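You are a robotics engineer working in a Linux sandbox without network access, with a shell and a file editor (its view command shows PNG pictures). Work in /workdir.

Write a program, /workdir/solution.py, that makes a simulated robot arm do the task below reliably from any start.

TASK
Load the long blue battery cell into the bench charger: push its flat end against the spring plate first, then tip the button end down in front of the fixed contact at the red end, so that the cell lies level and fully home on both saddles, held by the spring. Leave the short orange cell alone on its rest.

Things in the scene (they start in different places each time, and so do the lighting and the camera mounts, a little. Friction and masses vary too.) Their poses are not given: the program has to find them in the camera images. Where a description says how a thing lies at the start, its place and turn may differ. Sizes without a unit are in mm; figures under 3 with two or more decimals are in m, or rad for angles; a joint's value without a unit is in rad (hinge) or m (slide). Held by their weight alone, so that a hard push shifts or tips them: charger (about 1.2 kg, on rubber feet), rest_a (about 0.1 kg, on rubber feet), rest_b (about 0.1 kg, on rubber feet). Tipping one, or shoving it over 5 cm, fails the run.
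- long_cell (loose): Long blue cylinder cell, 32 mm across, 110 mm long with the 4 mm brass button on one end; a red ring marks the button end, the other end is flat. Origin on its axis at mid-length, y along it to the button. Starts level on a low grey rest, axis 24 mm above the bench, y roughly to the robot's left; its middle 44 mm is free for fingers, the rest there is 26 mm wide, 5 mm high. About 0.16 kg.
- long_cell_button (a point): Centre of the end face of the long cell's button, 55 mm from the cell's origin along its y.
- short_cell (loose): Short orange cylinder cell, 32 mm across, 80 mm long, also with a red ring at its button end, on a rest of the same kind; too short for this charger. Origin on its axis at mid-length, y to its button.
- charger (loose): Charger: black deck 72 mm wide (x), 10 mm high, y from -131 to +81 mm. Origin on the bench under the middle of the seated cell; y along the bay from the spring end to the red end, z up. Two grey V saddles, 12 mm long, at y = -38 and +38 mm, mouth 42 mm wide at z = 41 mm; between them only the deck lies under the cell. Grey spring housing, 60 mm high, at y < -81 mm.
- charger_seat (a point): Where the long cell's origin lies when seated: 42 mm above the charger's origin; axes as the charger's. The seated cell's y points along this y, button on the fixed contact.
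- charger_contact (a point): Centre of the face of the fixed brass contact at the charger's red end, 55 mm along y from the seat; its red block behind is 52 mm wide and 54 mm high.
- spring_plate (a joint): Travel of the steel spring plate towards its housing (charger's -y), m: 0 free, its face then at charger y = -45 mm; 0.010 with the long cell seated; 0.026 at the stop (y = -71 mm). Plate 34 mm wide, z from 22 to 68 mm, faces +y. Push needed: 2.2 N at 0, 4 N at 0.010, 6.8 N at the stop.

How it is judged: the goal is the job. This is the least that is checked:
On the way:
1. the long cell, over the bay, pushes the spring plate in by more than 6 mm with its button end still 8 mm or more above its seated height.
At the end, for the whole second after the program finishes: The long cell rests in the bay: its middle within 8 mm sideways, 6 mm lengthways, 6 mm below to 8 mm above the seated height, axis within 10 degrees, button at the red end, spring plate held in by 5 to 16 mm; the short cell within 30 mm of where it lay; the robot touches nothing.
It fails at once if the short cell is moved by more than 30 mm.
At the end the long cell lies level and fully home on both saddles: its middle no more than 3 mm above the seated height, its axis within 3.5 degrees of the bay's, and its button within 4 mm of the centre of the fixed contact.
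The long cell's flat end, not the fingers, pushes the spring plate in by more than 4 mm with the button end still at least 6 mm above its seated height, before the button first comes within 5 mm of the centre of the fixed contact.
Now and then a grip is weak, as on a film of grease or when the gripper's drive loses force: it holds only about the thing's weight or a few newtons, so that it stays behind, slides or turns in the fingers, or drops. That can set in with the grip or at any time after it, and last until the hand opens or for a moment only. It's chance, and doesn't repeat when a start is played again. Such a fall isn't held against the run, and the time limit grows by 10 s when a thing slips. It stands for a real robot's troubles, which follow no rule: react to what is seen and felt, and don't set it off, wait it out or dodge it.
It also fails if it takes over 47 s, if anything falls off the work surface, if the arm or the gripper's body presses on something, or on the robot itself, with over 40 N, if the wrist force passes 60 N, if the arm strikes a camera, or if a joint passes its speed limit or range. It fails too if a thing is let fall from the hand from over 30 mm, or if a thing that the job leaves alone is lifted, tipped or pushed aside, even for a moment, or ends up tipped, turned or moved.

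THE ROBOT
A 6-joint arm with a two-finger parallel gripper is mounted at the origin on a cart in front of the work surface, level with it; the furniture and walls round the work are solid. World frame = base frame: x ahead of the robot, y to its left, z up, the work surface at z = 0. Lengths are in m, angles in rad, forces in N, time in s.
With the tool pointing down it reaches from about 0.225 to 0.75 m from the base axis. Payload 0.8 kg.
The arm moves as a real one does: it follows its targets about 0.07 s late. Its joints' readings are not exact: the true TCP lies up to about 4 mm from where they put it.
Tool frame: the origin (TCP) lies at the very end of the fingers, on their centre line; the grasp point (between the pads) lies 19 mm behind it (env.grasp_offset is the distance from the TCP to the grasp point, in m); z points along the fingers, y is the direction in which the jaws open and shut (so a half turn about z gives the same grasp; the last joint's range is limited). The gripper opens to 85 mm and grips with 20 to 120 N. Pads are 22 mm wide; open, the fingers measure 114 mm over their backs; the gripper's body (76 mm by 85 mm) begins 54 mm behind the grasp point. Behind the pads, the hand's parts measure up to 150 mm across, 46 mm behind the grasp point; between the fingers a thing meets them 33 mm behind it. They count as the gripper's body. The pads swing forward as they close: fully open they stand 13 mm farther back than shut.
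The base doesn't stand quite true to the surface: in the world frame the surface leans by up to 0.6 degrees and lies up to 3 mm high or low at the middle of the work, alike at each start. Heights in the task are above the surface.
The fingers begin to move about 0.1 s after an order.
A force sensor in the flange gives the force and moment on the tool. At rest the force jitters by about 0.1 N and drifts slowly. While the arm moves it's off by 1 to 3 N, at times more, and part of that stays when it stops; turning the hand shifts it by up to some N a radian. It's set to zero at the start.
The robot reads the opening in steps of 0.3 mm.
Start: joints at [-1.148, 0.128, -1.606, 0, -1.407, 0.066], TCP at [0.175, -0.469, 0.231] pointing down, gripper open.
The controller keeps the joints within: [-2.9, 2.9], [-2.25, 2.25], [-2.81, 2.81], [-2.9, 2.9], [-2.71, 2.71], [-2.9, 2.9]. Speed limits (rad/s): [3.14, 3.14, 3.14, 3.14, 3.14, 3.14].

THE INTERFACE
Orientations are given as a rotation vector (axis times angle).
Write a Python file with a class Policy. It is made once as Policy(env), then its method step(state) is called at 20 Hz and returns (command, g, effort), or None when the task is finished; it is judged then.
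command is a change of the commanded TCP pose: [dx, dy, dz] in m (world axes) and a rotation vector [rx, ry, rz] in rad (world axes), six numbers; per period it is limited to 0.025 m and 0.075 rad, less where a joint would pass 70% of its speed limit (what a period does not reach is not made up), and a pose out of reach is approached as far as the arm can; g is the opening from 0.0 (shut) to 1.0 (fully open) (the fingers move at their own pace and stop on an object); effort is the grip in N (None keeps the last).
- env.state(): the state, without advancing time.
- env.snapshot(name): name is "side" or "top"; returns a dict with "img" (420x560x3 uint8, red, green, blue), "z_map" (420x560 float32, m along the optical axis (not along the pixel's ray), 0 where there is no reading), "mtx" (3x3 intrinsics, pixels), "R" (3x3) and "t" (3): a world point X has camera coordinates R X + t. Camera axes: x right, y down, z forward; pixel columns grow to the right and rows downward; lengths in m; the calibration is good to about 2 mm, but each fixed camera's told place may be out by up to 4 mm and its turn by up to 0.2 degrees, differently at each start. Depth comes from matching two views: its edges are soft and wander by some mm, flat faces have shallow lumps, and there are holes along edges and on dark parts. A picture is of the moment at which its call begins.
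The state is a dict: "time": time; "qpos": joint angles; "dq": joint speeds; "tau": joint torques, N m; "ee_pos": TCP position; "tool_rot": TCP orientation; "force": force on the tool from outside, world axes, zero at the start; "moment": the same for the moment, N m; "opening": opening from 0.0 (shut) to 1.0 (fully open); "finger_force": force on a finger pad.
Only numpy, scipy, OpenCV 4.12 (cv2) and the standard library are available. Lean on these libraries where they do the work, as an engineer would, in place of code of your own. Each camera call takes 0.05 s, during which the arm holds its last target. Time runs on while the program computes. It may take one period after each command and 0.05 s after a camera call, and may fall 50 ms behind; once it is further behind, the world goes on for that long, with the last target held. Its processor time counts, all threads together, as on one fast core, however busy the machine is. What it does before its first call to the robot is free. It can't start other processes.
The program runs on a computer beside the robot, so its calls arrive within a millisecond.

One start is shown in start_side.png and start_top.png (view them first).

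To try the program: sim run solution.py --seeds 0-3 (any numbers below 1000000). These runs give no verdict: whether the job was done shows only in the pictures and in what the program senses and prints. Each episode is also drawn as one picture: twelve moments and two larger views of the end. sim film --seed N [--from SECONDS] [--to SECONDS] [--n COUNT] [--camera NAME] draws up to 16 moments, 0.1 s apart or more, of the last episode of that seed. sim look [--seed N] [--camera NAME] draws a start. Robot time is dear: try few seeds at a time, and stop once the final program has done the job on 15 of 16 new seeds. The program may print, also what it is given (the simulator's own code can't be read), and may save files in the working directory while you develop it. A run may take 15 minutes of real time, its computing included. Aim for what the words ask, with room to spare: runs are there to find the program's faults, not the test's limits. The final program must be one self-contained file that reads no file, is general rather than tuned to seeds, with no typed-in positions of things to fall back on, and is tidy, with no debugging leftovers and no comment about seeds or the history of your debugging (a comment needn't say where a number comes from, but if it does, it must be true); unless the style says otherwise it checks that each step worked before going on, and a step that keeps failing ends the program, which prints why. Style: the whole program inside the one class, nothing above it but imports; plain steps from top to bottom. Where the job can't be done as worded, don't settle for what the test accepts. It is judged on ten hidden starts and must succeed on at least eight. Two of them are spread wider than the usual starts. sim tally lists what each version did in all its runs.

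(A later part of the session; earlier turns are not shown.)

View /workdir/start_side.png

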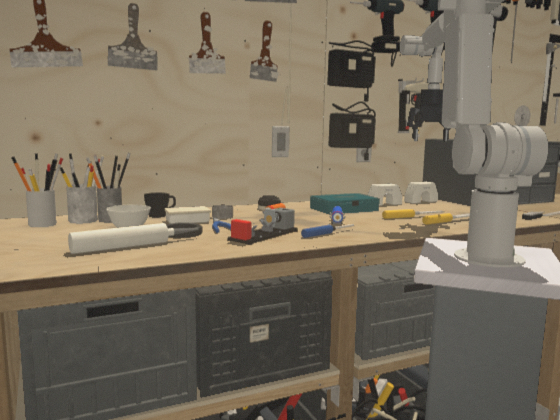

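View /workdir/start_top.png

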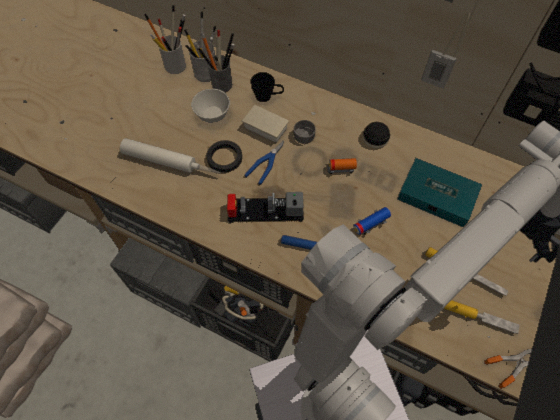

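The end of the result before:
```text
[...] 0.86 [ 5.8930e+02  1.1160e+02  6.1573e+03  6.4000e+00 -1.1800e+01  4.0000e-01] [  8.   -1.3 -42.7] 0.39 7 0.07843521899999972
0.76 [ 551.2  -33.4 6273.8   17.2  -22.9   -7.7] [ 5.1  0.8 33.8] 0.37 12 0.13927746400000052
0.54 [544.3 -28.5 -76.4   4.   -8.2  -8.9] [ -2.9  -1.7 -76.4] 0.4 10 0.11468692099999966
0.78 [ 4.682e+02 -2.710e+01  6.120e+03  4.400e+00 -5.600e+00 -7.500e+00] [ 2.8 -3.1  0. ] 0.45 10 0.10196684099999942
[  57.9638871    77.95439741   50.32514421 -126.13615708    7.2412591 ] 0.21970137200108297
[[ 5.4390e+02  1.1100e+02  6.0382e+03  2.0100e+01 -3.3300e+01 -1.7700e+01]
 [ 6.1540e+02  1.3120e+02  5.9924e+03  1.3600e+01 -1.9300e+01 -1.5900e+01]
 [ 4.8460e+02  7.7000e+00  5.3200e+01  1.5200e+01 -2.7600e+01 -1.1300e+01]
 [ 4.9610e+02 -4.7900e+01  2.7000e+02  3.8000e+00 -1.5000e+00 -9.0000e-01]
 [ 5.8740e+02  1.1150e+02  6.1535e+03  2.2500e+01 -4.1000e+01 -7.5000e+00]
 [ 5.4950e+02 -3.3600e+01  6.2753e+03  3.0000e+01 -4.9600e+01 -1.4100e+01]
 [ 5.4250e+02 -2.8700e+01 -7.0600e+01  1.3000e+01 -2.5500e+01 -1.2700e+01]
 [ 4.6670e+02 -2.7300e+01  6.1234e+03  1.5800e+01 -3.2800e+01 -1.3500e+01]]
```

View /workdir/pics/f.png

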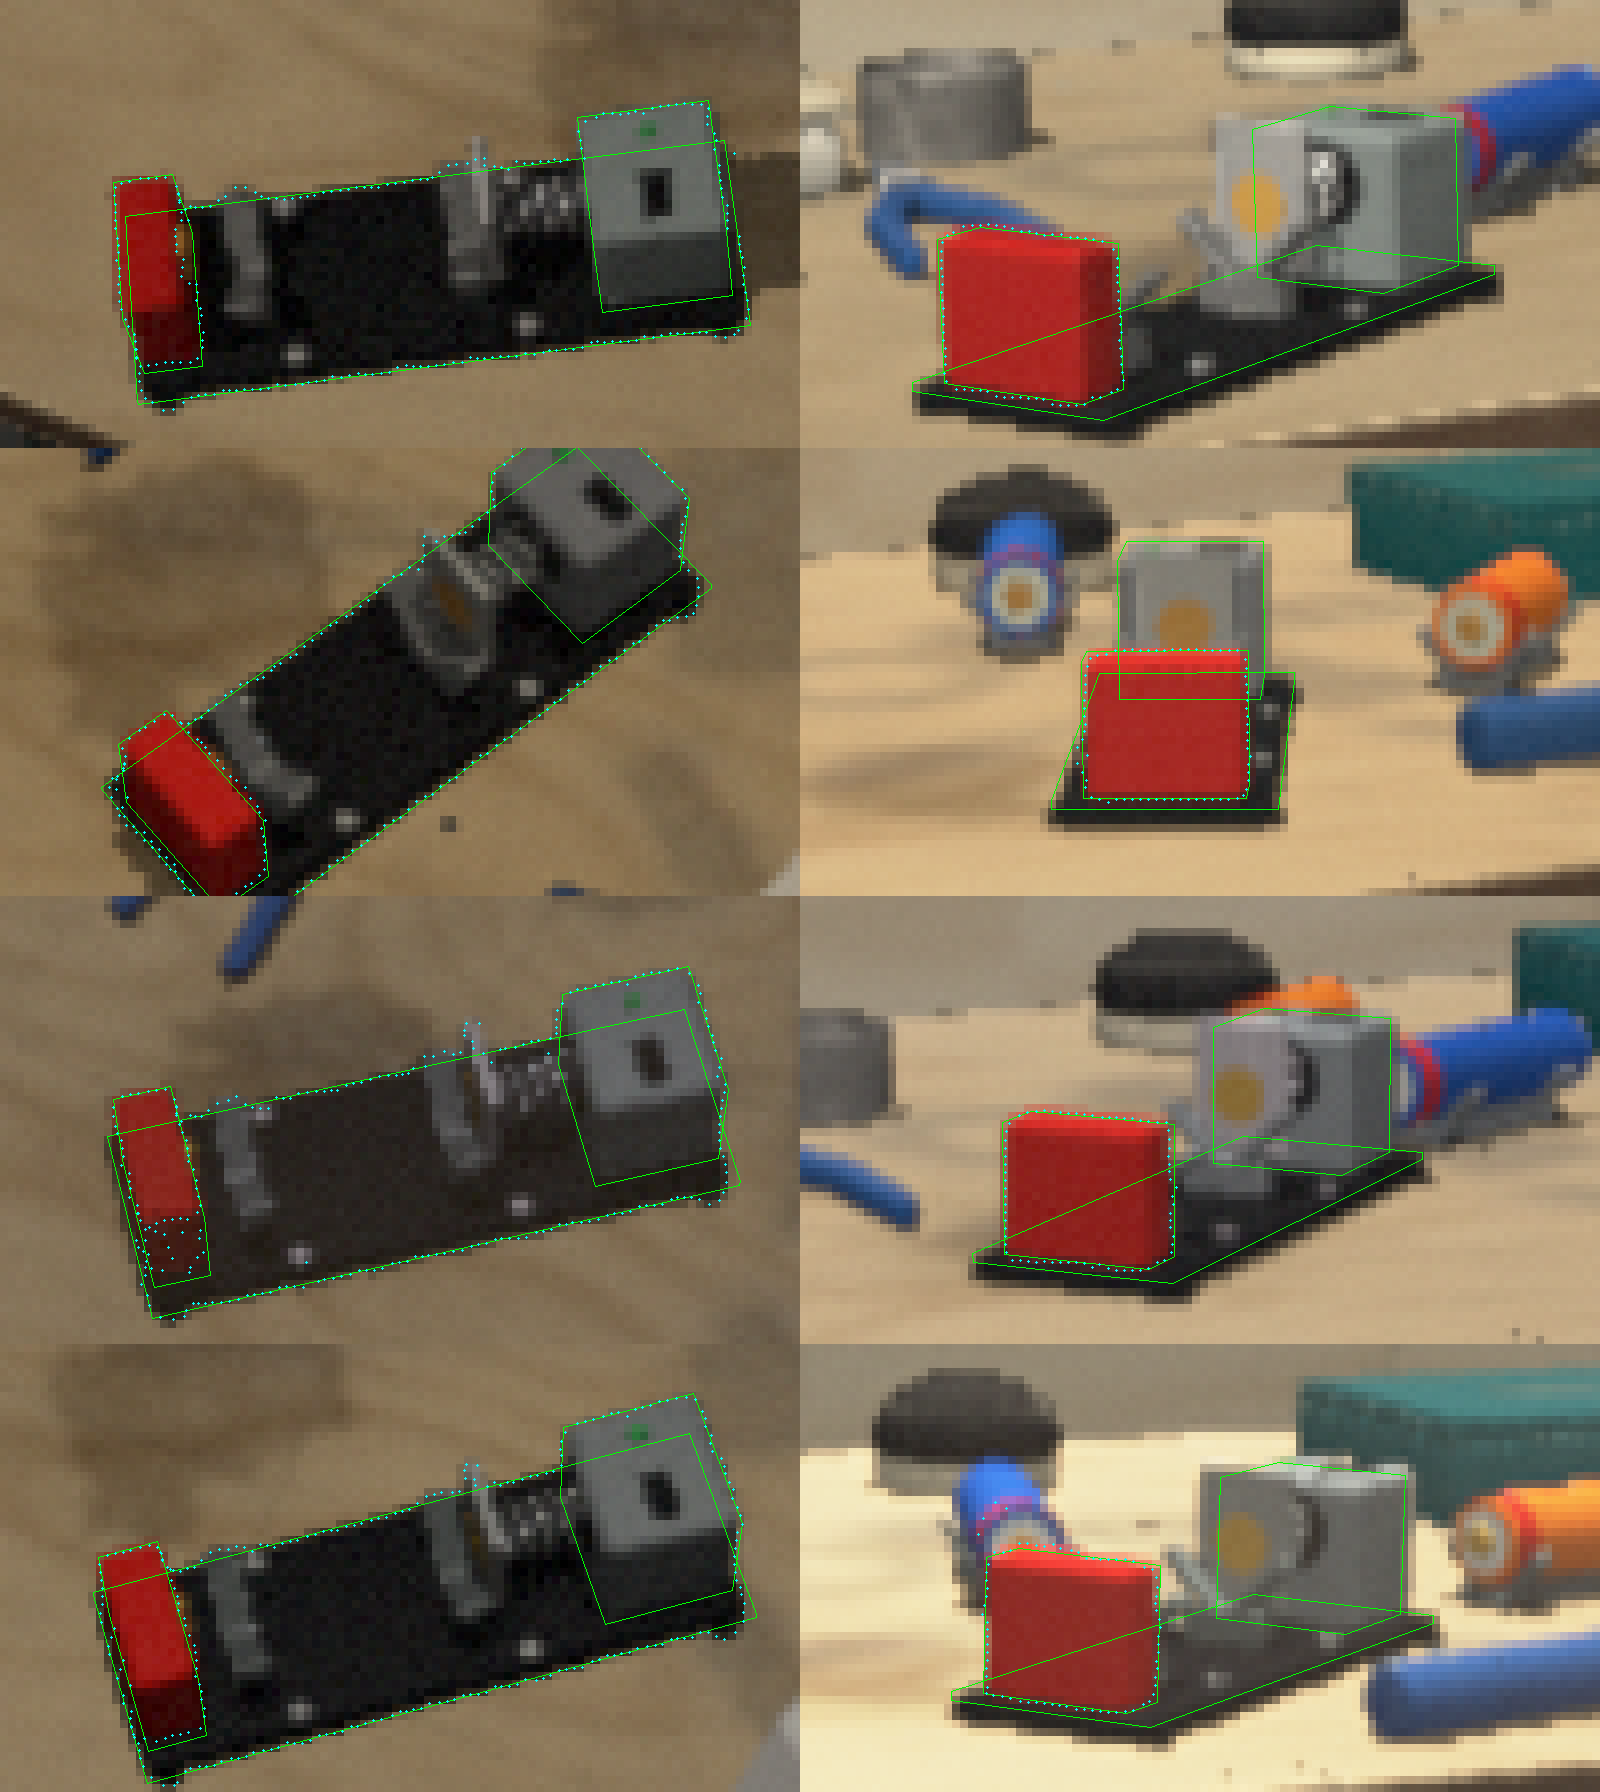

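```bash
cd /workdir; cat > dev/percep.py <<'E'
    # ------------------------------------------------------------ geometry

    @staticmethod
    def pose(position, yaw=0.0, pitch=0.0):
        """4x4 pose whose y axis is turned by yaw and then raised by pitch."""
        T = np.eye(4)
        T[:3, :3] = Rotation.from_euler("ZX", [yaw, pitch]).as_matrix()
        T[:3, 3] = position
        return T

    @staticmethod
    def numbers(T):
        """Position, yaw and pitch of a pose."""
        return np.r_[T[:3, 3], np.arctan2(-T[0, 1], T[1, 1]), np.arcsin(T[2, 1])]

    @staticmethod
    def apply(T, points):
        return points @ T[:3, :3].T + T[:3, 3]

    @staticmethod
    def wrap(angle):
        return (angle + np.pi) % (2 * np.pi) - np.pi

    @staticmethod
    def grid(xs, ys, zs):
        """All combinations of the given coordinates, from mm to m."""
        return np.array(list(itertools.product(xs, ys, zs))) / 1000

    def height(self, points):
        """Height above the bench."""
        return points[..., 2] - points[..., :2] @ self.bench[:2] - self.bench[2]

    # -------------------------------------------------------------- vision

    def view(self, name, frames=1):
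        """A picture with its colour masks and the world point of each pixel."""
        shots = [self.env.snapshot(name) for _ in range(frames)]
        K, R = shots[0]["mtx"], shots[0]["R"]
        eye = self.camera_shift[name] - R.T @ shots[0]["t"]
        img = np.mean([s["img"] for s in shots], axis=0, dtype=np.float32)
        depth = np.mean([np.where(s["z_map"] > 0, s["z_map"], np.nan) for s in shots], axis=0)
        if name not in self.rays:
            v, u = np.indices(depth.shape)
            self.rays[name] = (np.dstack([u, v, np.ones_like(u)]) @ np.linalg.inv(K).T @ R).astype(np.float32)
        r, g, b = cv2.split(img)
        return SimpleNamespace(
            img=img, eye=eye, KR=K @ R, rays=self.rays[name],
            points=eye.astype(np.float32) + self.rays[name] * depth[..., None],
            red=(r - g - np.maximum(g - b, 0) > 0.22 * (r + g + 20)) & (r - b > 20),
            blue=(b - r > 0.16 * (b + r + 20)) & (b - g > 0.10 * (b + g + 20)) & (b - r > 22))

    @staticmethod
    def project(view, points):
        p = (points - view.eye) @ view.KR.T
        return p[..., :2] / p[..., 2:]

    def sample(self, view, image, points):
        """Values of an image where the given world points appear."""
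        px = np.clip(np.rint(self.project(view, points)), 0, np.array(image.shape[1::-1]) - 1).astype(int)
        return image[px[..., 1], px[..., 0]]

    def window(self, view, points, margin=10):
        """Image slices round the given world points."""
        px = self.project(view, points)
        size = np.array(view.red.shape[::-1])
        low = np.clip(px.min(0) - margin, 0, size - 4).astype(int)
        high = np.clip(px.max(0) + margin, low + 4, size).astype(int)
        return np.s_[low[1]:high[1], low[0]:high[0]]

    def outline(self, view, mask, around):
        """Sub-pixel edge points of a mask near some world points, and their outward normals."""
        box = self.window(view, around)
        part = mask[box].astype(np.uint8)
        v, u = np.nonzero(part > cv2.erode(part, cv2.getStructuringElement(cv2.MORPH_CROSS, (3, 3))))
        if len(u) == 0:
            return np.zeros((0, 2)), np.zeros((0, 2))
        soft = cv2.GaussianBlur(part.astype(np.float32), (0, 0), 1.0)
        normals = -np.c_[cv2.Sobel(soft, -1, 1, 0)[v, u], cv2.Sobel(soft, -1, 0, 1)[v, u]]
        normals /= np.linalg.norm(normals, axis=1, keepdims=True) + 1e-9
        px = np.c_[u + box[1].start, v + box[0].start]
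        # The edge lies where the colour has half changed from the inner one to the outer one.
        steps = np.linspace(-1.3, 2.1, 12)
        across = (px[:, None] + steps[:, None] * normals[:, None]).astype(np.float32)
        colour = cv2.remap(view.img, across, None, cv2.INTER_LINEAR)
        colour -= colour[:, -1:]
        share = np.clip((colour * colour[:, :1]).sum(2) / ((colour[:, :1] ** 2).sum(2) + 1e-6), 0, 1)
        return px + normals * (steps[0] + trapezoid(share, steps))[:, None], normals

    def distance(self, view, T, solids, px):
        """Signed distance of pixels from the outline of convex solids, and that outline's normals."""
        best, facing = np.full(len(px), np.inf), np.zeros((len(px), 2))
        for solid in solids:
            corners = self.project(view, self.apply(T, solid))
            hull = corners[cv2.convexHull(corners.astype(np.float32), returnPoints=False)[:, 0]]
            sides = np.roll(hull, -1, axis=0) - hull
            normals = sides[:, ::-1] * [1, -1] / np.linalg.norm(sides, axis=1, keepdims=True)
            outside = px @ normals.T - (normals * hull).sum(1)
            nearer = outside.max(1) < best
            best[nearer], facing[nearer] = outside.max(1)[nearer], normals[outside.argmax(1)[nearer]]
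        return best, facing

    def fit(self, x, place, targets, extra, gates):
        """Adjust x until solids at place(x) match their masks; targets are (view, mask, solids).

        Edge points far from the model or facing another way belong to other things and are left
        out. Returns x and the number of matching points for each target.
        """
        edges = [self.outline(view, mask, self.apply(place(x), np.vstack(solids)))
                 for view, mask, solids in targets]

        def matches(gate):
            found = []
            for (view, _, solids), (px, normals) in zip(targets, edges):
                gap, facing = self.distance(view, place(x), solids, px)
                found.append(px[(abs(gap) < gate) & ((normals * facing).sum(1) > 0.75)])
            return found

        def residuals(x, found):
            T = place(x)
            return np.concatenate([self.distance(view, T, solids, px)[0]
                                   for (view, _, solids), px in zip(targets, found)] + [extra(x, T)])

        for gate in gates:
            x = least_squares(residuals, x, args=(matches(gate),), loss="soft_l1", f_scale=0.4,
                              x_scale="jac", ftol=3e-3, max_nfev=6).x
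        return x, [len(px) for px in matches(0.8)]

    def red_spots(self, view, mask, least):
        """Top centres of the red patches that stand on the bench within reach."""
        mask = mask & view.red
        points = view.points[mask]
        mask[mask] = (abs(self.height(points) - 0.05) < 0.06) & (np.hypot(*points[:, :2].T) < 0.85)
        _, labels, stats, _ = cv2.connectedComponentsWithStats(mask.astype(np.uint8))
        for label in 1 + np.flatnonzero(stats[1:, cv2.CC_STAT_AREA] >= least):
            points = view.points[mask][labels[mask] == label]
            yield points[points[:, 2] >= np.median(points[:, 2])].mean(0), points.mean(0)

    def best_turn(self, pivots, probes, score):
        """Turn probe points about each pivot; return the best (score, pivot, yaw)."""
        yaws = np.linspace(-np.pi, np.pi, 180, endpoint=False)
        turned = probes @ Rotation.from_euler("z", yaws[:, None]).as_matrix().transpose(0, 2, 1)
        best = (0.0, None, None)
        for pivot in pivots:
            scores = gaussian_filter1d(score(turned + pivot).mean(1, dtype=float), 1.5, mode="wrap")
            if scores.max() > best[0]:
                best = (scores.max(), pivot, yaws[scores.argmax()])
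        return best

    def find_bench(self, top):
        """Fit the bench's plane: z = a x + b y + c."""
        points = top.points[::3, ::3].reshape(-1, 3).astype(float)
        points = points[(abs(points[:, 2]) < 0.02) & (points[:, 0] > 0.2) & (np.hypot(*points[:, :2].T) < 0.8)]
        for _ in range(5):
            self.bench = np.linalg.lstsq(np.c_[points[:, :2], np.ones(len(points))], points[:, 2], rcond=None)[0]
            off = self.height(points)
            points = points[abs(off) < 2.2 * off.std()]

    def on_bench(self, x):
        """Pose of a thing that stands on the bench at (x, y, yaw)."""
        T = self.pose([x[0], x[1], self.bench @ [x[0], x[1], 1]], x[2])
        T[:3, :3] = Rotation.from_rotvec([self.bench[1], -self.bench[0], 0]).as_matrix() @ T[:3, :3]
        return T

    def find_charger(self, top):
        """The charger's pose, from a red block with the deck and housing beside it, or None."""
        warmth = top.img[..., 0] - top.img[..., 2]
        colourless = (warmth < 0.3 * np.median(warmth[abs(self.height(top.points)) < 0.005])) & ~top.blue
        block_top = np.array([0, 0.068, 0.054])
        probes = np.r_[self.grid((-28, -20, 20, 28), (-15, 0, 15), (10,)),
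                       self.grid((-18, -6, 6, 18), (-90, -104, -118), (60,))] - block_top

        def score(points):
            off = np.nan_to_num(self.sample(top, top.points, points)[..., 2] - points[..., 2], nan=0.012)
            return self.sample(top, colourless, points) * np.exp(-(off / 0.015) ** 2)

        blocks = [p - [0, 0, self.height(p) - block_top[2]] for p, _ in self.red_spots(top, True, 45)]
        quality, block, yaw = self.best_turn(blocks, probes, score)
        if quality < 0.35:
            return None
        x = np.r_[self.apply(self.pose(block, yaw), -block_top)[:2], yaw]
        body = cv2.morphologyEx((colourless | top.red).astype(np.uint8), cv2.MORPH_CLOSE, np.ones((3, 3)))
        x, matched = self.fit(x, self.on_bench,
                              [(top, body, [self.deck, self.housing, self.block]), (top, top.red, [self.block])],
                              lambda x, T: [], (5, 2.5, 1.2))
        self.note("charger", quality, x, matched)
        return self.on_bench(x) if matched[0] > 70 else None

    def side_camera_error(self, side):
        """How far from the charger's known place the side camera sees it, across its line of sight."""
        sight = self.apply(self.charger, self.block.mean(0)) - side.eye
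        across = null_space(sight[None])
        x, matched = self.fit(np.zeros(2), lambda x: self.pose(across @ x) @ self.charger,
                              [(side, side.red, [self.block])], lambda x, T: x / 0.02, (10, 4, 1.5))
        self.note("side", across @ x, matched)
        return across @ x if matched[0] > 25 else None

    def fit_cell(self, top, side, guess, spread, gates=(4, 2, 1)):
        """Refine the cell's pose; spread says how sure the guess is (x, y, z, yaw, pitch).

        Returns the pose, and how much of the outline (top, side) and of the ring confirms it.
        """
        box = self.window(top, self.apply(guess, self.cylinder))

        def hits(T, rays):
            """How far along the cell each ray meets it, and how far it passes from the axis."""
            eye, rays = (top.eye - T[:3, 3]) @ T[:3, :3], rays @ T[:3, :3]
            slant = np.hypot(rays[:, 0], rays[:, 2])
            miss = abs(eye[0] * rays[:, 2] - eye[2] * rays[:, 0]) / slant
            inside = np.sqrt(np.maximum(self.RADIUS ** 2 - miss ** 2, 1e-5))
            reach = (-(rays[:, ::2] @ eye[::2]) / slant - inside) / slant
            return eye[1] + reach * rays[:, 1], miss, reach

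        start, matched = self.numbers(guess), None
        x = start
        for gate in gates:
            T = self.pose(x[:3], *x[3:])
            ring, body = top.rays[box][top.red[box]], top.rays[box][top.blue[box]]
            along, miss, _ = hits(T, ring)
            ring = ring[(abs(along - self.RING) < 0.005 + 0.002 * gate) & (miss < 0.013 + 0.001 * gate)]
            depth = (top.points[box][top.blue[box]][:, 2] - top.eye[2]) / body[:, 2]
            along, miss, reach = hits(T, body)
            core = (abs(along) < 0.045) & (miss < 0.009) & (abs(reach - depth) < 0.025)
            body, depth = body[core][::4], depth[core][::4]

            def extra(x, T):
                return np.r_[(hits(T, ring)[0] - self.RING) / 0.008,
                             (hits(T, body)[2] + self.DEPTH_SAG - depth) / 0.03, 0.4 * (x - start) / spread]

            x, matched = self.fit(x, lambda x: self.pose(x[:3], *x[3:]),
                                  [(view, view.blue | view.red, [self.cylinder]) for view in (top, side)],
                                  extra, [gate])
        T = self.pose(x[:3], *x[3:])
        self.note("cell", x, x - start, matched, len(ring), np.mean(hits(T, ring)[0]), np.mean(depth - hits(T, body)[2]))
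        return T, matched + [len(ring)]

    def find_cell(self, top, side):
        """The long cell's pose, from a red ring with a blue body behind it, or None."""
        by_blue = cv2.dilate(top.blue.astype(np.uint8), np.ones((7, 7))) > 0
        rings = [p - 0.011 * (top.eye - p) / np.linalg.norm(top.eye - p) for _, p in self.red_spots(top, by_blue, 10)]
        probes = self.grid((-12, -6, 0, 6, 12), range(-85, -10, 10), (0,))
        quality, ring, yaw = self.best_turn(rings, probes, lambda points: self.sample(top, top.blue, points))
        self.note("ring", quality, ring, yaw)
        if quality < 0.6:
            return None
        guess = self.pose(ring, yaw) @ self.pose([0, -self.RING, 0])
        cell, seen = self.fit_cell(top, side, guess, np.array([0.02, 0.02, 0.01, 0.3, 0.15]))
        return cell if seen[0] > 45 else None
E
cat > dev/head.py <<'E'
import itertools
from types import SimpleNamespace

import cv2
import numpy as np
from scipy.integrate import trapezoid
from scipy.linalg import null_space
from scipy.ndimage import gaussian_filter1d
from scipy.optimize import least_squares
from scipy.spatial.transform import Rotation


class Policy:
    RADIUS = 0.016
    RING = 0.042
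    DEPTH_SAG = 0.003
    def note(self,*a): print(*[np.round(np.array(x)*1000,1) if isinstance(x,(np.ndarray,np.floating,float)) else x for x in a])
    def __init__(self, env):
        self.env = env
        self.rays = {}
        self.camera_shift = {"top": np.zeros(3), "side": np.zeros(3)}
        self.deck = self.grid((-36, 36), (-131, 81), (4, 10))
        self.housing = self.grid((-25.5, 25.5), (-126, -81), (10, 60))
        self.block = self.grid((-26, 26), (58, 78), (10, 54))
        turn = np.linspace(0, 2 * np.pi, 32, endpoint=False)
        self.cylinder = np.array([[self.RADIUS * np.cos(a), y, self.RADIUS * np.sin(a)] for y in (-0.055, 0.051) for a in turn])

E
cat dev/head.py dev/percep.py > dev/pp.py
cat > dev/t1.py <<'E'
import pickle,glob,time,numpy as np,cv2
from pp import Policy
np.set_printoptions(suppress=True,linewidth=200)
class Env:
    def __init__(s,d): s.d=d;s.i=0
    def snapshot(s,n): s.i+=1; return s.d[n][s.i%4]
def draw(p,views,T,solids,w=64,h=44,s=6):
    row=[]
    for c in views:
        u0=np.maximum((p.project(c,T[:3,3])-[w/2,h/2]).astype(int),0); im=cv2.resize(c.img[u0[1]:u0[1]+h,u0[0]:u0[0]+w,::-1].astype(np.uint8),(w*s,h*s),interpolation=0)
        f=lambda q:((q-u0+.5)*s).round().astype(np.int32)
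        for q in solids: cv2.polylines(im,[cv2.convexHull(f(p.project(c,p.apply(T,q))))],True,(0,255,0))
        for q in f(p.outline(c,c.blue|c.red,p.apply(T,solids[0]))[0]): cv2.circle(im,tuple(map(int,q)),1,(255,255,0),-1)
        row.append(im)
    return np.hstack(row)
if __name__=='__main__':
  ims=[]
  for f in sorted(glob.glob('data/g*.pkl')):
    p=Policy(Env(pickle.load(open(f,'rb')))); t=time.process_time()
    top=p.view('top',2);side=p.view('side',2);t1=time.process_time();p.find_bench(top);p.charger=p.find_charger(top)
    e=p.side_camera_error(side); side.eye=side.eye-e; t2=time.process_time()
    T=p.find_cell(top,side); print('  h',p.height(T[:3,3])*1000,t1-t,t2-t1,time.process_time()-t2)
    ims.append(draw(p,(top,side),T,[p.cylinder]))
  cv2.imwrite('pics/f.png',np.vstack([np.hstack(ims[i:i+2]) for i in range(0,8,2)]))
E
OMP_NUM_THREADS=1 OPENBLAS_NUM_THREADS=1 python3 dev/t1.py
```

View /workdir/pics/f.png

```text
charger 855.1 [ 544.6  110.9 -243.7] [177, 48]
side [ 2.6  3.4 -8.6] [67]
ring 985.3 [ 535.7 -115.4   19.7] -174.5
cell [ 526.9 -156.    22.9 -198.9   -5.4] [ -1.5   0.7   3.2 -24.4  -5.4] [81, 29] 32 43.2 1.6
  h 22.73849017843746 0.1792071500000001 0.12100098899999989 0.08574452600000004
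charger 813.0 [ 616.5  130.9 -291.6] [178, 48]
side [  0.2   2.5 -10. ] [74]
ring 962.2 [528.2 -87.6  21.4] 733.0
cell [ 550.  -112.7   25.7  717.    30. ] [ -6.4   6.1   4.3 -16.   30. ] [64, 31] 32 42.3 2.8
  h 25.725022785304937 0.131986457 0.11338717199999993 0.07353167400000005
charger 793.9 [485.2   7.8  50.6] [184, 42]
side [ 3.2  2.3 -4.8] [72]
ring 977.1 [ 539.5 -201.9   26.1] 0.0
cell [ 537.6 -239.4   29.5  -22.7  -16. ] [ -1.9   4.4   3.4 -22.7 -16. ] [73, 9] 34 41.6 3.8
  h 24.140251121616778 0.06923512199999982 0.08547750500000006 0.079736413
charger 739.7 [496.7 -48.  267.9] [159, 40]
side [ 2.2  0.9 -0.5] [69]
ring 969.0 [ 629.7 -243.    18.7] 349.1
cell [ 639.8 -274.5   22.8  334.5    0.3] [ -4.3   8.    4.2 -14.6   0.3] [57, 18] 29 41.2 2.8
  h 25.396753020284322 0.06359604700000032 0.08514466699999979 0.074178415
charger 786.8 [ 588.2  111.4 -132.2] [179, 53]
side [ 1.3 -0.2  3.3] [74]
ring 976.0 [ 383.  -323.4   15.7] -349.1
cell [ 368.4 -359.    18.7 -337.    12.2] [-0.2  3.8  3.1 12.  12.2] [79, 33] 33 42.3 1.5
  h 24.51715284284634 0.07198212400000026 0.0898221699999997 0.08561400500000005
charger 789.1 [550.3 -33.7  -9.8] [177, 41]
side [ 7.   3.3 -1.9] [65]
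ring 955.3 [ 408.6 -135.4   18.5] 663.2
cell [ 429.7 -163.4   20.7  647.     8.5] [ -4.7   5.1   2.1 -16.3   8.5] [66, 20] 32 41.7 2.6
  h 25.067860207978008 0.06374170600000006 0.11077667800000013 0.08077912200000004
charger 855.0 [543.3 -28.5 -74.4] [171, 41]
side [ 0.6  1.7 -6.5] [70]
ring 962.4 [ 531.8 -208.3   22.4] -349.1
cell [ 512.5 -245.8   27.9 -393.7  -36.8] [ -4.9   1.9   5.4 -44.7 -36.8] [55, 37] 30 42.8 3.1
  h 23.40496221441306 0.09009402999999994 0.09972588899999968 0.08150439300000034
charger 737.7 [ 467.4  -27.4 -161.7] [189, 39]
side [ 2.2  2.1 -6.1] [70]
ring 980.3 [ 566.8 -138.2   22.7] 488.7
cell [ 579.9 -167.9   29.2  468.6    4.6] [ -6.6   7.4   6.5 -20.1   4.6] [55, 19] 29 41.4 5.1
  h 25.509861309772205 0.05916134299999998 0.09640932699999993 0.08825486700000029
```

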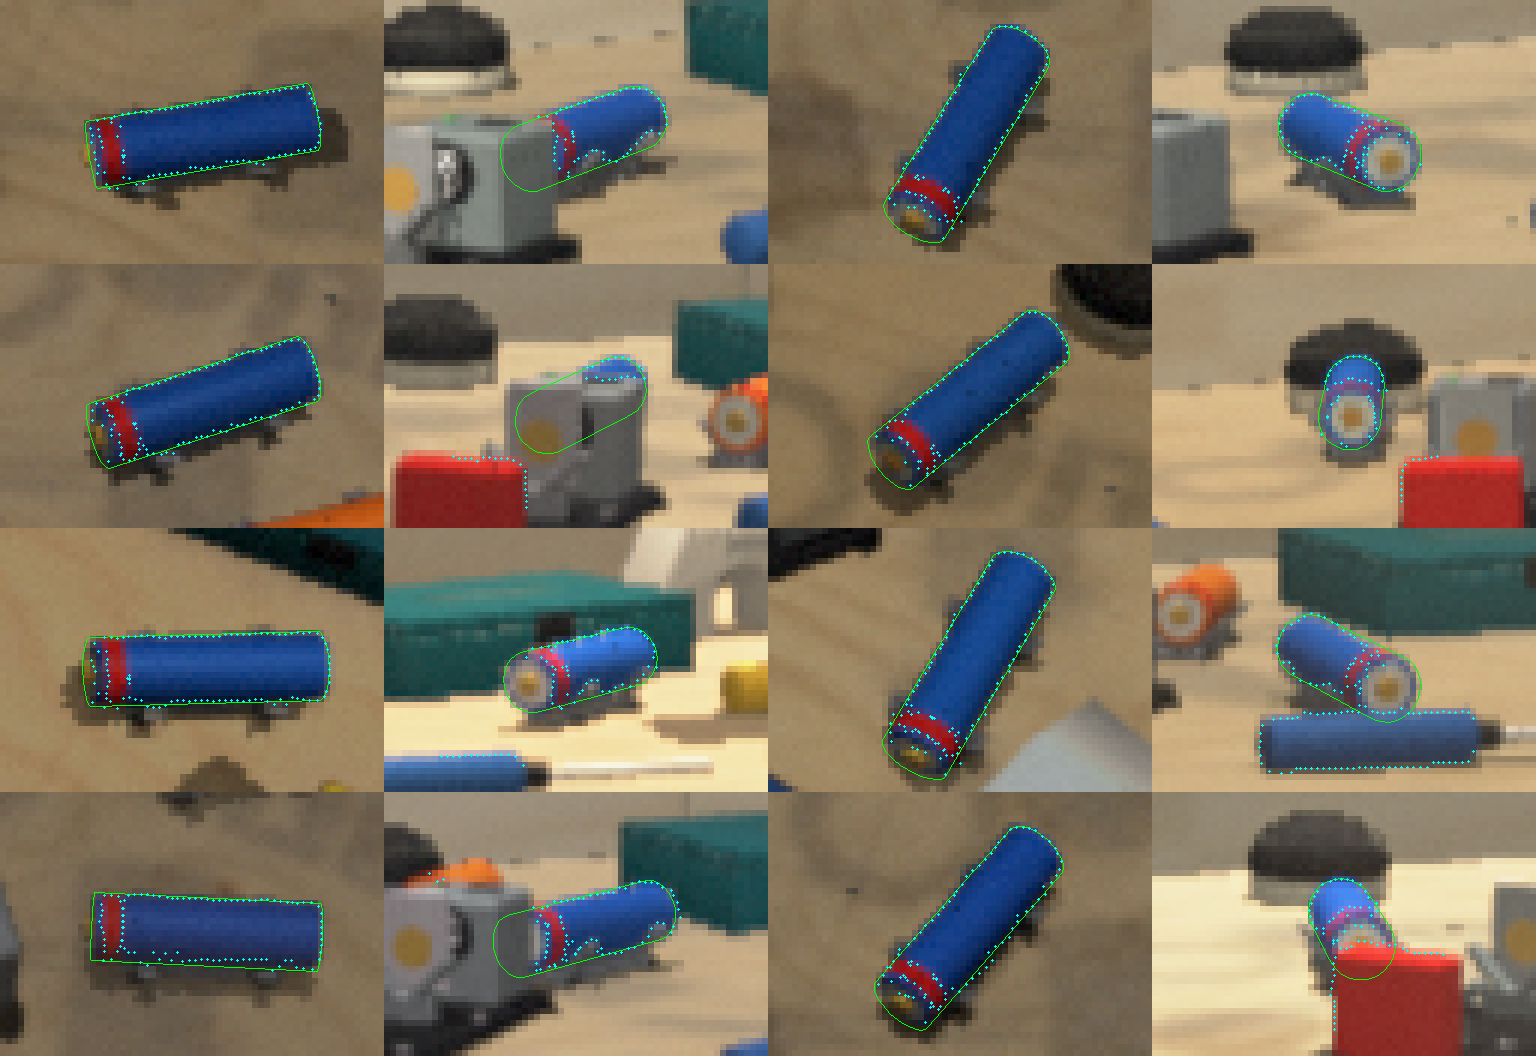

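```bash
cd /workdir; sed -i 's/\[(view, view.blue | view.red, \[self.cylinder\]) for view in (top, side)\]/[(view, view.cell, [self.cylinder]) for view in (top, side)]/' dev/percep.py
python3 - <<'E'
s=open('/workdir/dev/percep.py').read()
a=s.index('        return SimpleNamespace(');b=s.index('    @staticmethod\n    def project')
s=s[:a]+'''        red = (r - g - np.maximum(g - b, 0) > 0.22 * (r + g + 20)) & (r - b > 20)
        blue = (b - r > 0.16 * (b + r + 20)) & (b - g > 0.10 * (b + g + 20)) & (b - r > 22)
        return SimpleNamespace(
            img=img, eye=eye, KR=K @ R, rays=self.rays[name], red=red, blue=blue,
            points=eye.astype(np.float32) + self.rays[name] * depth[..., None],
            cell=cv2.morphologyEx((red | blue).astype(np.uint8), cv2.MORPH_CLOSE, np.ones((3, 3))))

'''+s[b:]
open('/workdir/dev/percep.py','w').write(s)
E
cat > dev/exp1.py <<'E'
        self.job=self.run(); self.opening=1.0; self.target=None
    def step(self,state):
        self.state=state
        if self.target is None: self.target=self.hand()
        return next(self.job,None)
    def hand(self):
        T=np.eye(4);T[:3,:3]=Rotation.from_rotvec(self.state['tool_rot']).as_matrix();T[:3,3]=self.state['ee_pos'];return T
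    def go(self,T):
        c=np.r_[T[:3,3]-self.target[:3,3],Rotation.from_matrix(T[:3,:3]@self.target[:3,:3].T).as_rotvec()]
        self.target=T; return c,self.opening,60.
    def wait(self,t):
        for _ in range(round(t/.05)): yield self.go(self.target)
    def move(self,G,speed=.4,stop=None):
        S=self.target; d=G[:3,3]-S[:3,3]; r=Rotation.from_matrix(G[:3,:3]@S[:3,:3].T).as_rotvec(); L=np.linalg.norm(d);A=np.linalg.norm(r)
        n=int(max(1.5*L/speed,1.5*A/1.3,np.sqrt(6*L/1.5),np.sqrt(6*A/5))/.05)+1
        for i in range(1,n+1):
            s=i/n;s=s*s*(3-2*s);T=np.eye(4);T[:3,3]=S[:3,3]+s*d;T[:3,:3]=Rotation.from_rotvec(s*r).as_matrix()@S[:3,:3]
            yield self.go(T)
            if stop and stop(): return
    def mark(self,n): print(n,round(self.state['time'],2),'err',np.round((self.hand()-self.target)[:3,3]*1e3,2),'F',self.state['force'].round(2),'op',round(self.state['opening']*85,1),round(self.state['finger_force'],1),self.state['qpos'].round(2))
    def run(self):
        top=self.view('top',2);side=self.view('side',2);self.find_bench(top);self.charger=self.find_charger(top)
        e=self.side_camera_error(side); side.eye=side.eye-e; self.camera_shift['side']=-e
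        cell=self.find_cell(top,side); x=self.numbers(cell); x[2]-=self.height(x[:3])-.024; cell=self.pose(x[:3],x[3])
        grip=np.eye(4);grip[:3,:3]=[[0,-1,0],[-1,0,0],[0,0,-1]];grip[2,3]=-.014
        up=lambda T,z:self.pose([0,0,z])@T
        self.opening=.7
        yield from self.move(up(cell@grip,.08)); yield from self.wait(.3); self.mark('above'); self.view('top');self.view('side')
        yield from self.move(cell@grip,.15); yield from self.wait(.3); self.mark('down')
        while self.opening>.3:
            self.opening-=.012; yield self.go(self.target)
        self.opening=0; yield from self.wait(.5); self.mark('closed')
        yield from self.move(up(cell@grip,.09)); yield from self.wait(.3); self.mark('lift')
        def bay(y,z,th): return self.charger@self.pose([0,y,z],0,th)@self.pose([0,.055,0])
        th=.33
        def look(n,T):
            yield from self.wait(.3); self.mark(n)
            pred=self.hand()@np.linalg.inv(grip)
            pred[:3,3]+=self.off
            c,seen=self.fit_cell(self.view('top'),self.view('side'),pred,np.array([.01,.01,.01,.005,.05]),(5,2.5,1))
            self.off+=c[:3,3]-pred[:3,3]; self.note('   off',self.off)
        self.off=np.zeros(3)
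        H=lambda T:self.pose(-self.off)@T@grip
        for n,T,v in(('hover',bay(-.033,.09,th),.4),('low',bay(-.033,.049,th),.1),('push',bay(-.057,.049,th),.06),('level',bay(-.062,.047,0),.1)):
            yield from self.move(H(T),v); yield from look(n,T)
        f0=self.state['force']
        for z in np.arange(.047,.036,-.0004):
            yield self.go(H(bay(-.062,z,0)))
            if self.state['force'][2]-f0[2]>10: break
        print('z',z); yield from look('seat',T)
        yield from self.move(H(bay(-.056,z+.0005,0)),.05); yield from self.wait(.3); self.mark('fwd')
        self.opening=.7; yield from self.wait(.6); self.mark('open')
        yield from self.move(up(self.target,.1)); yield from self.wait(.2)
        c,seen=self.fit_cell(self.view('top'),self.view('side'),bay(-.055,.042,0),np.array([.01,.01,.01,.05,.05]))
        self.note('final',self.numbers(np.linalg.inv(self.charger)@c))

E
cat > dev/logwrap.py <<'E'

import pickle as _pk, os as _os, time as _tm
_Base = Policy
class _Env:
    def __init__(s, env):
        s.env = env; s.grasp_offset = env.grasp_offset
        s.name = '/workdir/data/r%d_%d.pkl' % (int(_tm.time()) % 100000, _os.getpid()); s.f = open(s.name, 'wb', 0); print(s.name)
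    def state(s): return s.env.state()
    def snapshot(s, n):
        c = s.env.snapshot(n); _pk.dump(('snap', n, c), s.f); return c
class Policy(_Base):
    def __init__(s, env): super().__init__(_Env(env))
    def step(s, st):
        o = super().step(st); _pk.dump(('step', st, o, s.target), s.env.f); return o
E
cat dev/head.py dev/exp1.py dev/percep.py dev/logwrap.py > dev/e1.py; time sim run dev/e1.py --seeds 0-2; ls pics
```

```text
seed 0: ran (16.35 s)
  peaks (forces smoothed over 0.04 s; joint_speed as a share of its limit): {'wrist_N': 15.74, 'joint_speed': 0.43}
  printed:
    /workdir/data/r16497_1120.pkl
    charger 828.7 [ 616.3  130.9 -291.4] [178, 48]
    side [  0.3   2.7 -10.3] [72]
    ring 967.5 [527.8 -87.4  22.3] 733.0
    cell [ 549.6 -112.6   26.3  719.    35.4] [ -6.3   6.    4.  -14.1  35.4] [63, 29] 31 42.4 3.4
    above 2.55 err [-0.16 -0.1   0.32] F [-3.93 -0.06 -0.37] op 59.6 0.0 [-0.14  0.4  -1.6  -0.   -1.14  0.71]
    down 3.75 err [-0.21 -0.3   0.  ] F [-3.75  0.37 -0.29] op 59.6 0.0 [-0.14  0.51 -1.65 -0.   -0.99  0.71]
    closed 5.95 err [ 0.21 -0.52  0.77] F [-5.34  0.17  2.27] op 29.8 59.1 [-0.14  0.51 -1.65 -0.   -0.99  0.71]
    lift 6.9 err [ 0.5  -0.51  0.88] F [-4.03  0.12 -1.1 ] op 29.8 59.3 [-0.14  0.39 -1.59 -0.   -1.16  0.71]
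    hover 8.45 err [-0.41 -0.25 -0.12] F [ 5.1  -3.23  1.91] op 29.8 59.3 [ 0.15  0.51 -1.44  0.34 -1.07  1.87]
    cell [ 624.5  150.7  109.7 -289.6  348.4] [ 3.   1.9  1.4  2.1 18.8] [48, 62] 39 42.3 1.9
       off [3.  1.9 1.4]
    low 9.5 err [-0.25 -0.43 -0.26] F [ 5.18 -3.15  1.55] op 29.8 59.3 [ 0.15  0.55 -1.48  0.36 -1.    1.83]
    cell [ 622.   148.1   67.  -290.1  345.1] [ 0.4 -0.5 -0.2  2.2 15.3] [47, 57] 35 43.0 1.3
       off [3.4 1.4 1.2]
    push 10.5 err [0.7  0.11 0.93] F [8.4  1.82 1.24] op 29.8 59.5 [ 0.11  0.53 -1.51  0.36 -1.    1.79]
    cell [ 615.7  126.4   68.4 -287.8  352.2] [ 0.1  0.2  0.1  3.9 20.3] [53, 47] 34 42.7 -2.1
       off [3.5 1.6 1.3]
    level 11.55 err [0.27 1.08 0.67] F [ 7.56  2.49 -0.15] op 29.8 59.8 [ 0.25  0.63 -1.41  0.   -1.1   2.11]
    cell [ 614.2  123.6   47.  -288.1   17.8] [-0.4 -1.6 -1.3  3.3 14. ] [20, 49] 31 42.9 0.1
       off [3.1 0.  0.1]
    z 0.039800000000000044
    seat 12.9 err [ 0.75 -0.24  2.8 ] F [ 2.04  1.52 11.89] op 29.8 61.1 [ 0.25  0.63 -1.41  0.   -1.1   2.11]
    cell [ 615.   123.9   43.4 -290.5    4.7] [-0.1 -0.1  0.2  1.1  4. ] [21, 42] 30 42.8 -3.3
       off [ 3.  -0.1  0.3]
    fwd 13.5 err [-0.08 -2.56  2.36] F [-0.94 -4.25 14.33] op 29.8 61.4 [ 0.26  0.64 -1.4  -0.   -1.1   2.12]
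    open 14.1 err [-0.32 -0.88 -0.22] F [ 5.13 -2.81  0.51] op 59.6 0.0 [ 0.26  0.64 -1.4   0.   -1.1   2.12]
    cell [ 616.3  128.5   43.  -295.6    6.9] [-0.  -2.4  0.4 -4.3  5.6] [59, 55] 34 42.6 -0.6
    final [ 0.7 -2.3 42.4 -4.3  5.7]
seed 1: ran (16.7 s)
  peaks (forces smoothed over 0.04 s; joint_speed as a share of its limit): {'wrist_N': 20.96, 'joint_speed': 0.26}
  printed:
    /workdir/data/r16497_1121.pkl
    charger 778.0 [496.8 -48.1 267.5] [162, 36]
    side [ 2.2  0.8 -0.4] [69]
    ring 969.0 [ 630.  -243.2   18.3] 349.1
    cell [ 638.9 -274.2   24.1  350.9   18.2] [-5.4  8.4  5.8  1.9 18.2] [57, 20] 31 42.0 2.9
    above 2.5 err [0.01 0.31 0.06] F [-0.17  0.38 -0.01] op 59.6 0.0 [-0.36  0.76 -1.07 -0.   -1.31  0.86]
    down 3.75 err [-0.23 -0.25 -0.22] F [ 0.55  0.41 -0.22] op 59.6 0.0 [-0.36  0.84 -1.13 -0.   -1.17  0.86]
    closed 5.95 err [ 0.76 -0.53  1.22] F [-0.76  1.55  2.44] op 29.8 59.3 [-0.36  0.84 -1.13 -0.   -1.17  0.86]
    lift 6.9 err [ 0.44 -0.45  0.97] F [ 0.09  0.28 -1.72] op 29.8 59.4 [-0.36  0.75 -1.06 -0.   -1.32  0.86]
    hover 8.3 err [-0.09 -0.45  0.37] F [-0.13 -1.53 -3.57] op 29.8 59.3 [-0.17  0.35 -1.67  0.31 -1.29  1.02]
    cell [488.1 -29.1 107.9 284.6 382.7] [-4.1  1.6  0.4 17.8 48.4] [28, 25] 33 41.1 2.5
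       off [-4.1  1.6  0.4]
    low 9.35 err [-0.12 -0.32 -0.01] F [-0.05 -1.65 -3.45] op 29.8 59.3 [-0.17  0.41 -1.68  0.32 -1.21  0.99]
    cell [491.8 -28.6  66.7 300.5 437.4] [ -0.2   1.8   0.5  34.3 102.4] [25, 12] 32 41.5 3.4
       off [-4.2  3.4  0.9]
    push 10.4 err [0.08 0.64 0.47] F [-0.89  5.1  -2.31] op 29.8 59.4 [-0.22  0.44 -1.64  0.31 -1.23  0.96]
    cell [501.3 -57.3  62.9 270.7 332.2] [ 2.8 -4.7 -3.6  4.3 -5. ] [25, 14] 32 42.0 -2.6
       off [-1.5 -1.3 -2.7]
    level 11.45 err [ 3.34 -2.72  3.63] F [ 0.01 -2.71  9.31] op 29.8 61.4 [-0.05  0.34 -1.81  0.   -0.99  1.26]
    cell [509.2 -65.   40.  195.2 -63.8] [  7.   -7.2  -9.9 -72.  -63.6] [25, 21] 31 41.7 -18.9
       off [  5.6  -8.5 -12.6]
    z 0.03740000000000006
    seat 13.1 err [ 3.25 -3.36  4.45] F [-2.43 -8.53 18.49] op 29.8 62.7 [-0.03  0.32 -1.83 -0.   -0.99  1.27]
    cell [ 504.8  -61.9   37.1  187.6 -125. ] [   2.8   -3.6   -3.9  -79.9 -123.9] [23, 16] 31 43.0 -21.8
       off [  8.4 -12.1 -16.5]
    fwd 13.85 err [ 3.34 -3.11  2.05] F [ 2.62 -7.67  5.43] op 29.8 61.1 [-0.01  0.3  -1.85 -0.   -0.99  1.29]
    open 14.45 err [0.07 0.03 0.18] F [-0.59 -0.39  0.2 ] op 59.6 0.0 [-0.01  0.3  -1.85  0.01 -0.99  1.29]
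    cell [ 499.8  -51.2   39.7  163.7 -164.5] [   2.8   -2.8   -1.6 -103.8 -170.1] [35, 23] 33 42.4 -19.9
    final [   2.    -3.5   40.5 -104.4 -169.8]
seed 2: ran (16.15 s)
  peaks (forces smoothed over 0.04 s; joint_speed as a share of its limit): {'wrist_N': 12.34, 'joint_speed': 0.38}
  printed:
    /workdir/data/r16497_1123.pkl
    charger 828.7 [ 544.6  110.9 -243.3] [175, 48]
    side [ 2.6  3.4 -8.6] [70]
    ring 985.5 [ 535.6 -115.3   19.8] -174.5
    cell [ 526.5 -155.5   23.6 -189.5    9.3] [ -1.8   1.2   3.8 -15.    9.3] [78, 30] 32 43.3 2.1
    above 2.35 err [-0.24 -0.01  0.36] F [-1.27 -0.99  0.12] op 59.6 0.0 [-0.23  0.37 -1.64 -0.   -1.14  1.53]
    down 3.6 err [-0.2  -0.29 -0.01] F [-0.62 -1.2   0.64] op 59.6 0.0 [-0.23  0.48 -1.69 -0.   -0.98  1.53]
    closed 5.8 err [-0.08 -0.33  0.81] F [-3.29 -0.67  3.95] op 29.8 59.0 [-0.23  0.48 -1.69 -0.   -0.98  1.53]
    lift 6.75 err [ 0.49 -0.47  0.86] F [-0.56 -1.04 -1.91] op 29.8 59.4 [-0.23  0.36 -1.62 -0.   -1.16  1.53]
    hover 8.15 err [-0.11 -0.36  0.43] F [-0.8  -1.55 -2.09] op 29.8 59.4 [ 0.13  0.34 -1.67  0.36 -1.04  1.77]
    cell [ 553.3  131.9  111.7 -239.4  345.5] [ 3.8  3.4  2.   5.6 13.4] [45, 51] 40 42.0 3.4
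       off [3.8 3.4 2. ]
    low 9.2 err [-0.27 -0.45 -0.23] F [-1.09 -1.21 -2.21] op 29.8 59.4 [ 0.12  0.39 -1.71  0.38 -0.96  1.73]
    cell [ 549.9  128.1   67.4 -239.2  344.5] [ 0.7 -0.5 -0.6  6.3 12.7] [45, 50] 34 42.4 0.1
       off [4.5 2.8 1.4]
    push 10.2 err [0.54 0.03 0.83] F [ 1.46  3.53 -2.63] op 29.8 59.5 [ 0.08  0.37 -1.74  0.39 -0.97  1.68]
    cell [ 544.1  106.2   69.3 -242.2  347.3] [-0.   0.4  0.3  2.8 13.8] [49, 48] 36 42.2 -0.6
       off [4.5 3.2 1.7]
    level 11.25 err [0.1  0.89 0.62] F [ 0.75  4.27 -0.49] op 29.8 59.9 [ 0.24  0.45 -1.68  0.01 -1.02  2.05]
    cell [ 543.6  102.3   47.2 -241.9   12.4] [ 0.4 -2.5 -1.8  1.9  7.1] [24, 37] 33 42.8 -3.5
       off [ 4.9  0.7 -0.1]
    z 0.03900000000000005
    seat 12.7 err [1.47 0.19 3.37] F [-1.65  3.78 11.45] op 29.8 61.1 [ 0.25  0.45 -1.68  0.01 -1.01  2.06]
    cell [ 544.4  104.2   43.3 -246.2   17.5] [-0.1  0.1 -0.4  0.1 11.5] [21, 28] 35 43.3 -4.8
       off [ 4.8  0.8 -0.5]
    fwd 13.3 err [ 0.77 -2.31  2.38] F [-2.76 -1.7   9.39] op 29.8 60.9 [ 0.25  0.46 -1.67  0.   -1.02  2.07]
    open 13.9 err [-0.15 -0.68  0.3 ] F [-0.43 -1.26 -0.16] op 59.6 0.0 [ 0.26  0.46 -1.67  0.   -1.02  2.07]
    cell [ 546.6  111.9   43.3 -247.4    4.2] [ 1.9  1.2 -0.1 -4.1  1. ] [45, 49] 35 42.6 -4.0
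    final [ 1.5  1.6 41.9 -4.1  1. ]
seed 0 drawn, picture: /workdir/pics/film_11_0.png
seed 1 drawn, picture: /workdir/pics/film_11_1.png
seed 2 drawn, picture: /workdir/pics/film_11_2.png
3 run
b.png
f.png
film_11_0.png
film_11_1.png
film_11_2.png
h.png
m.png
s.png
t.png
z.png

real	1m32.702s
user	0m0.069s
sys	0m0.020s
```

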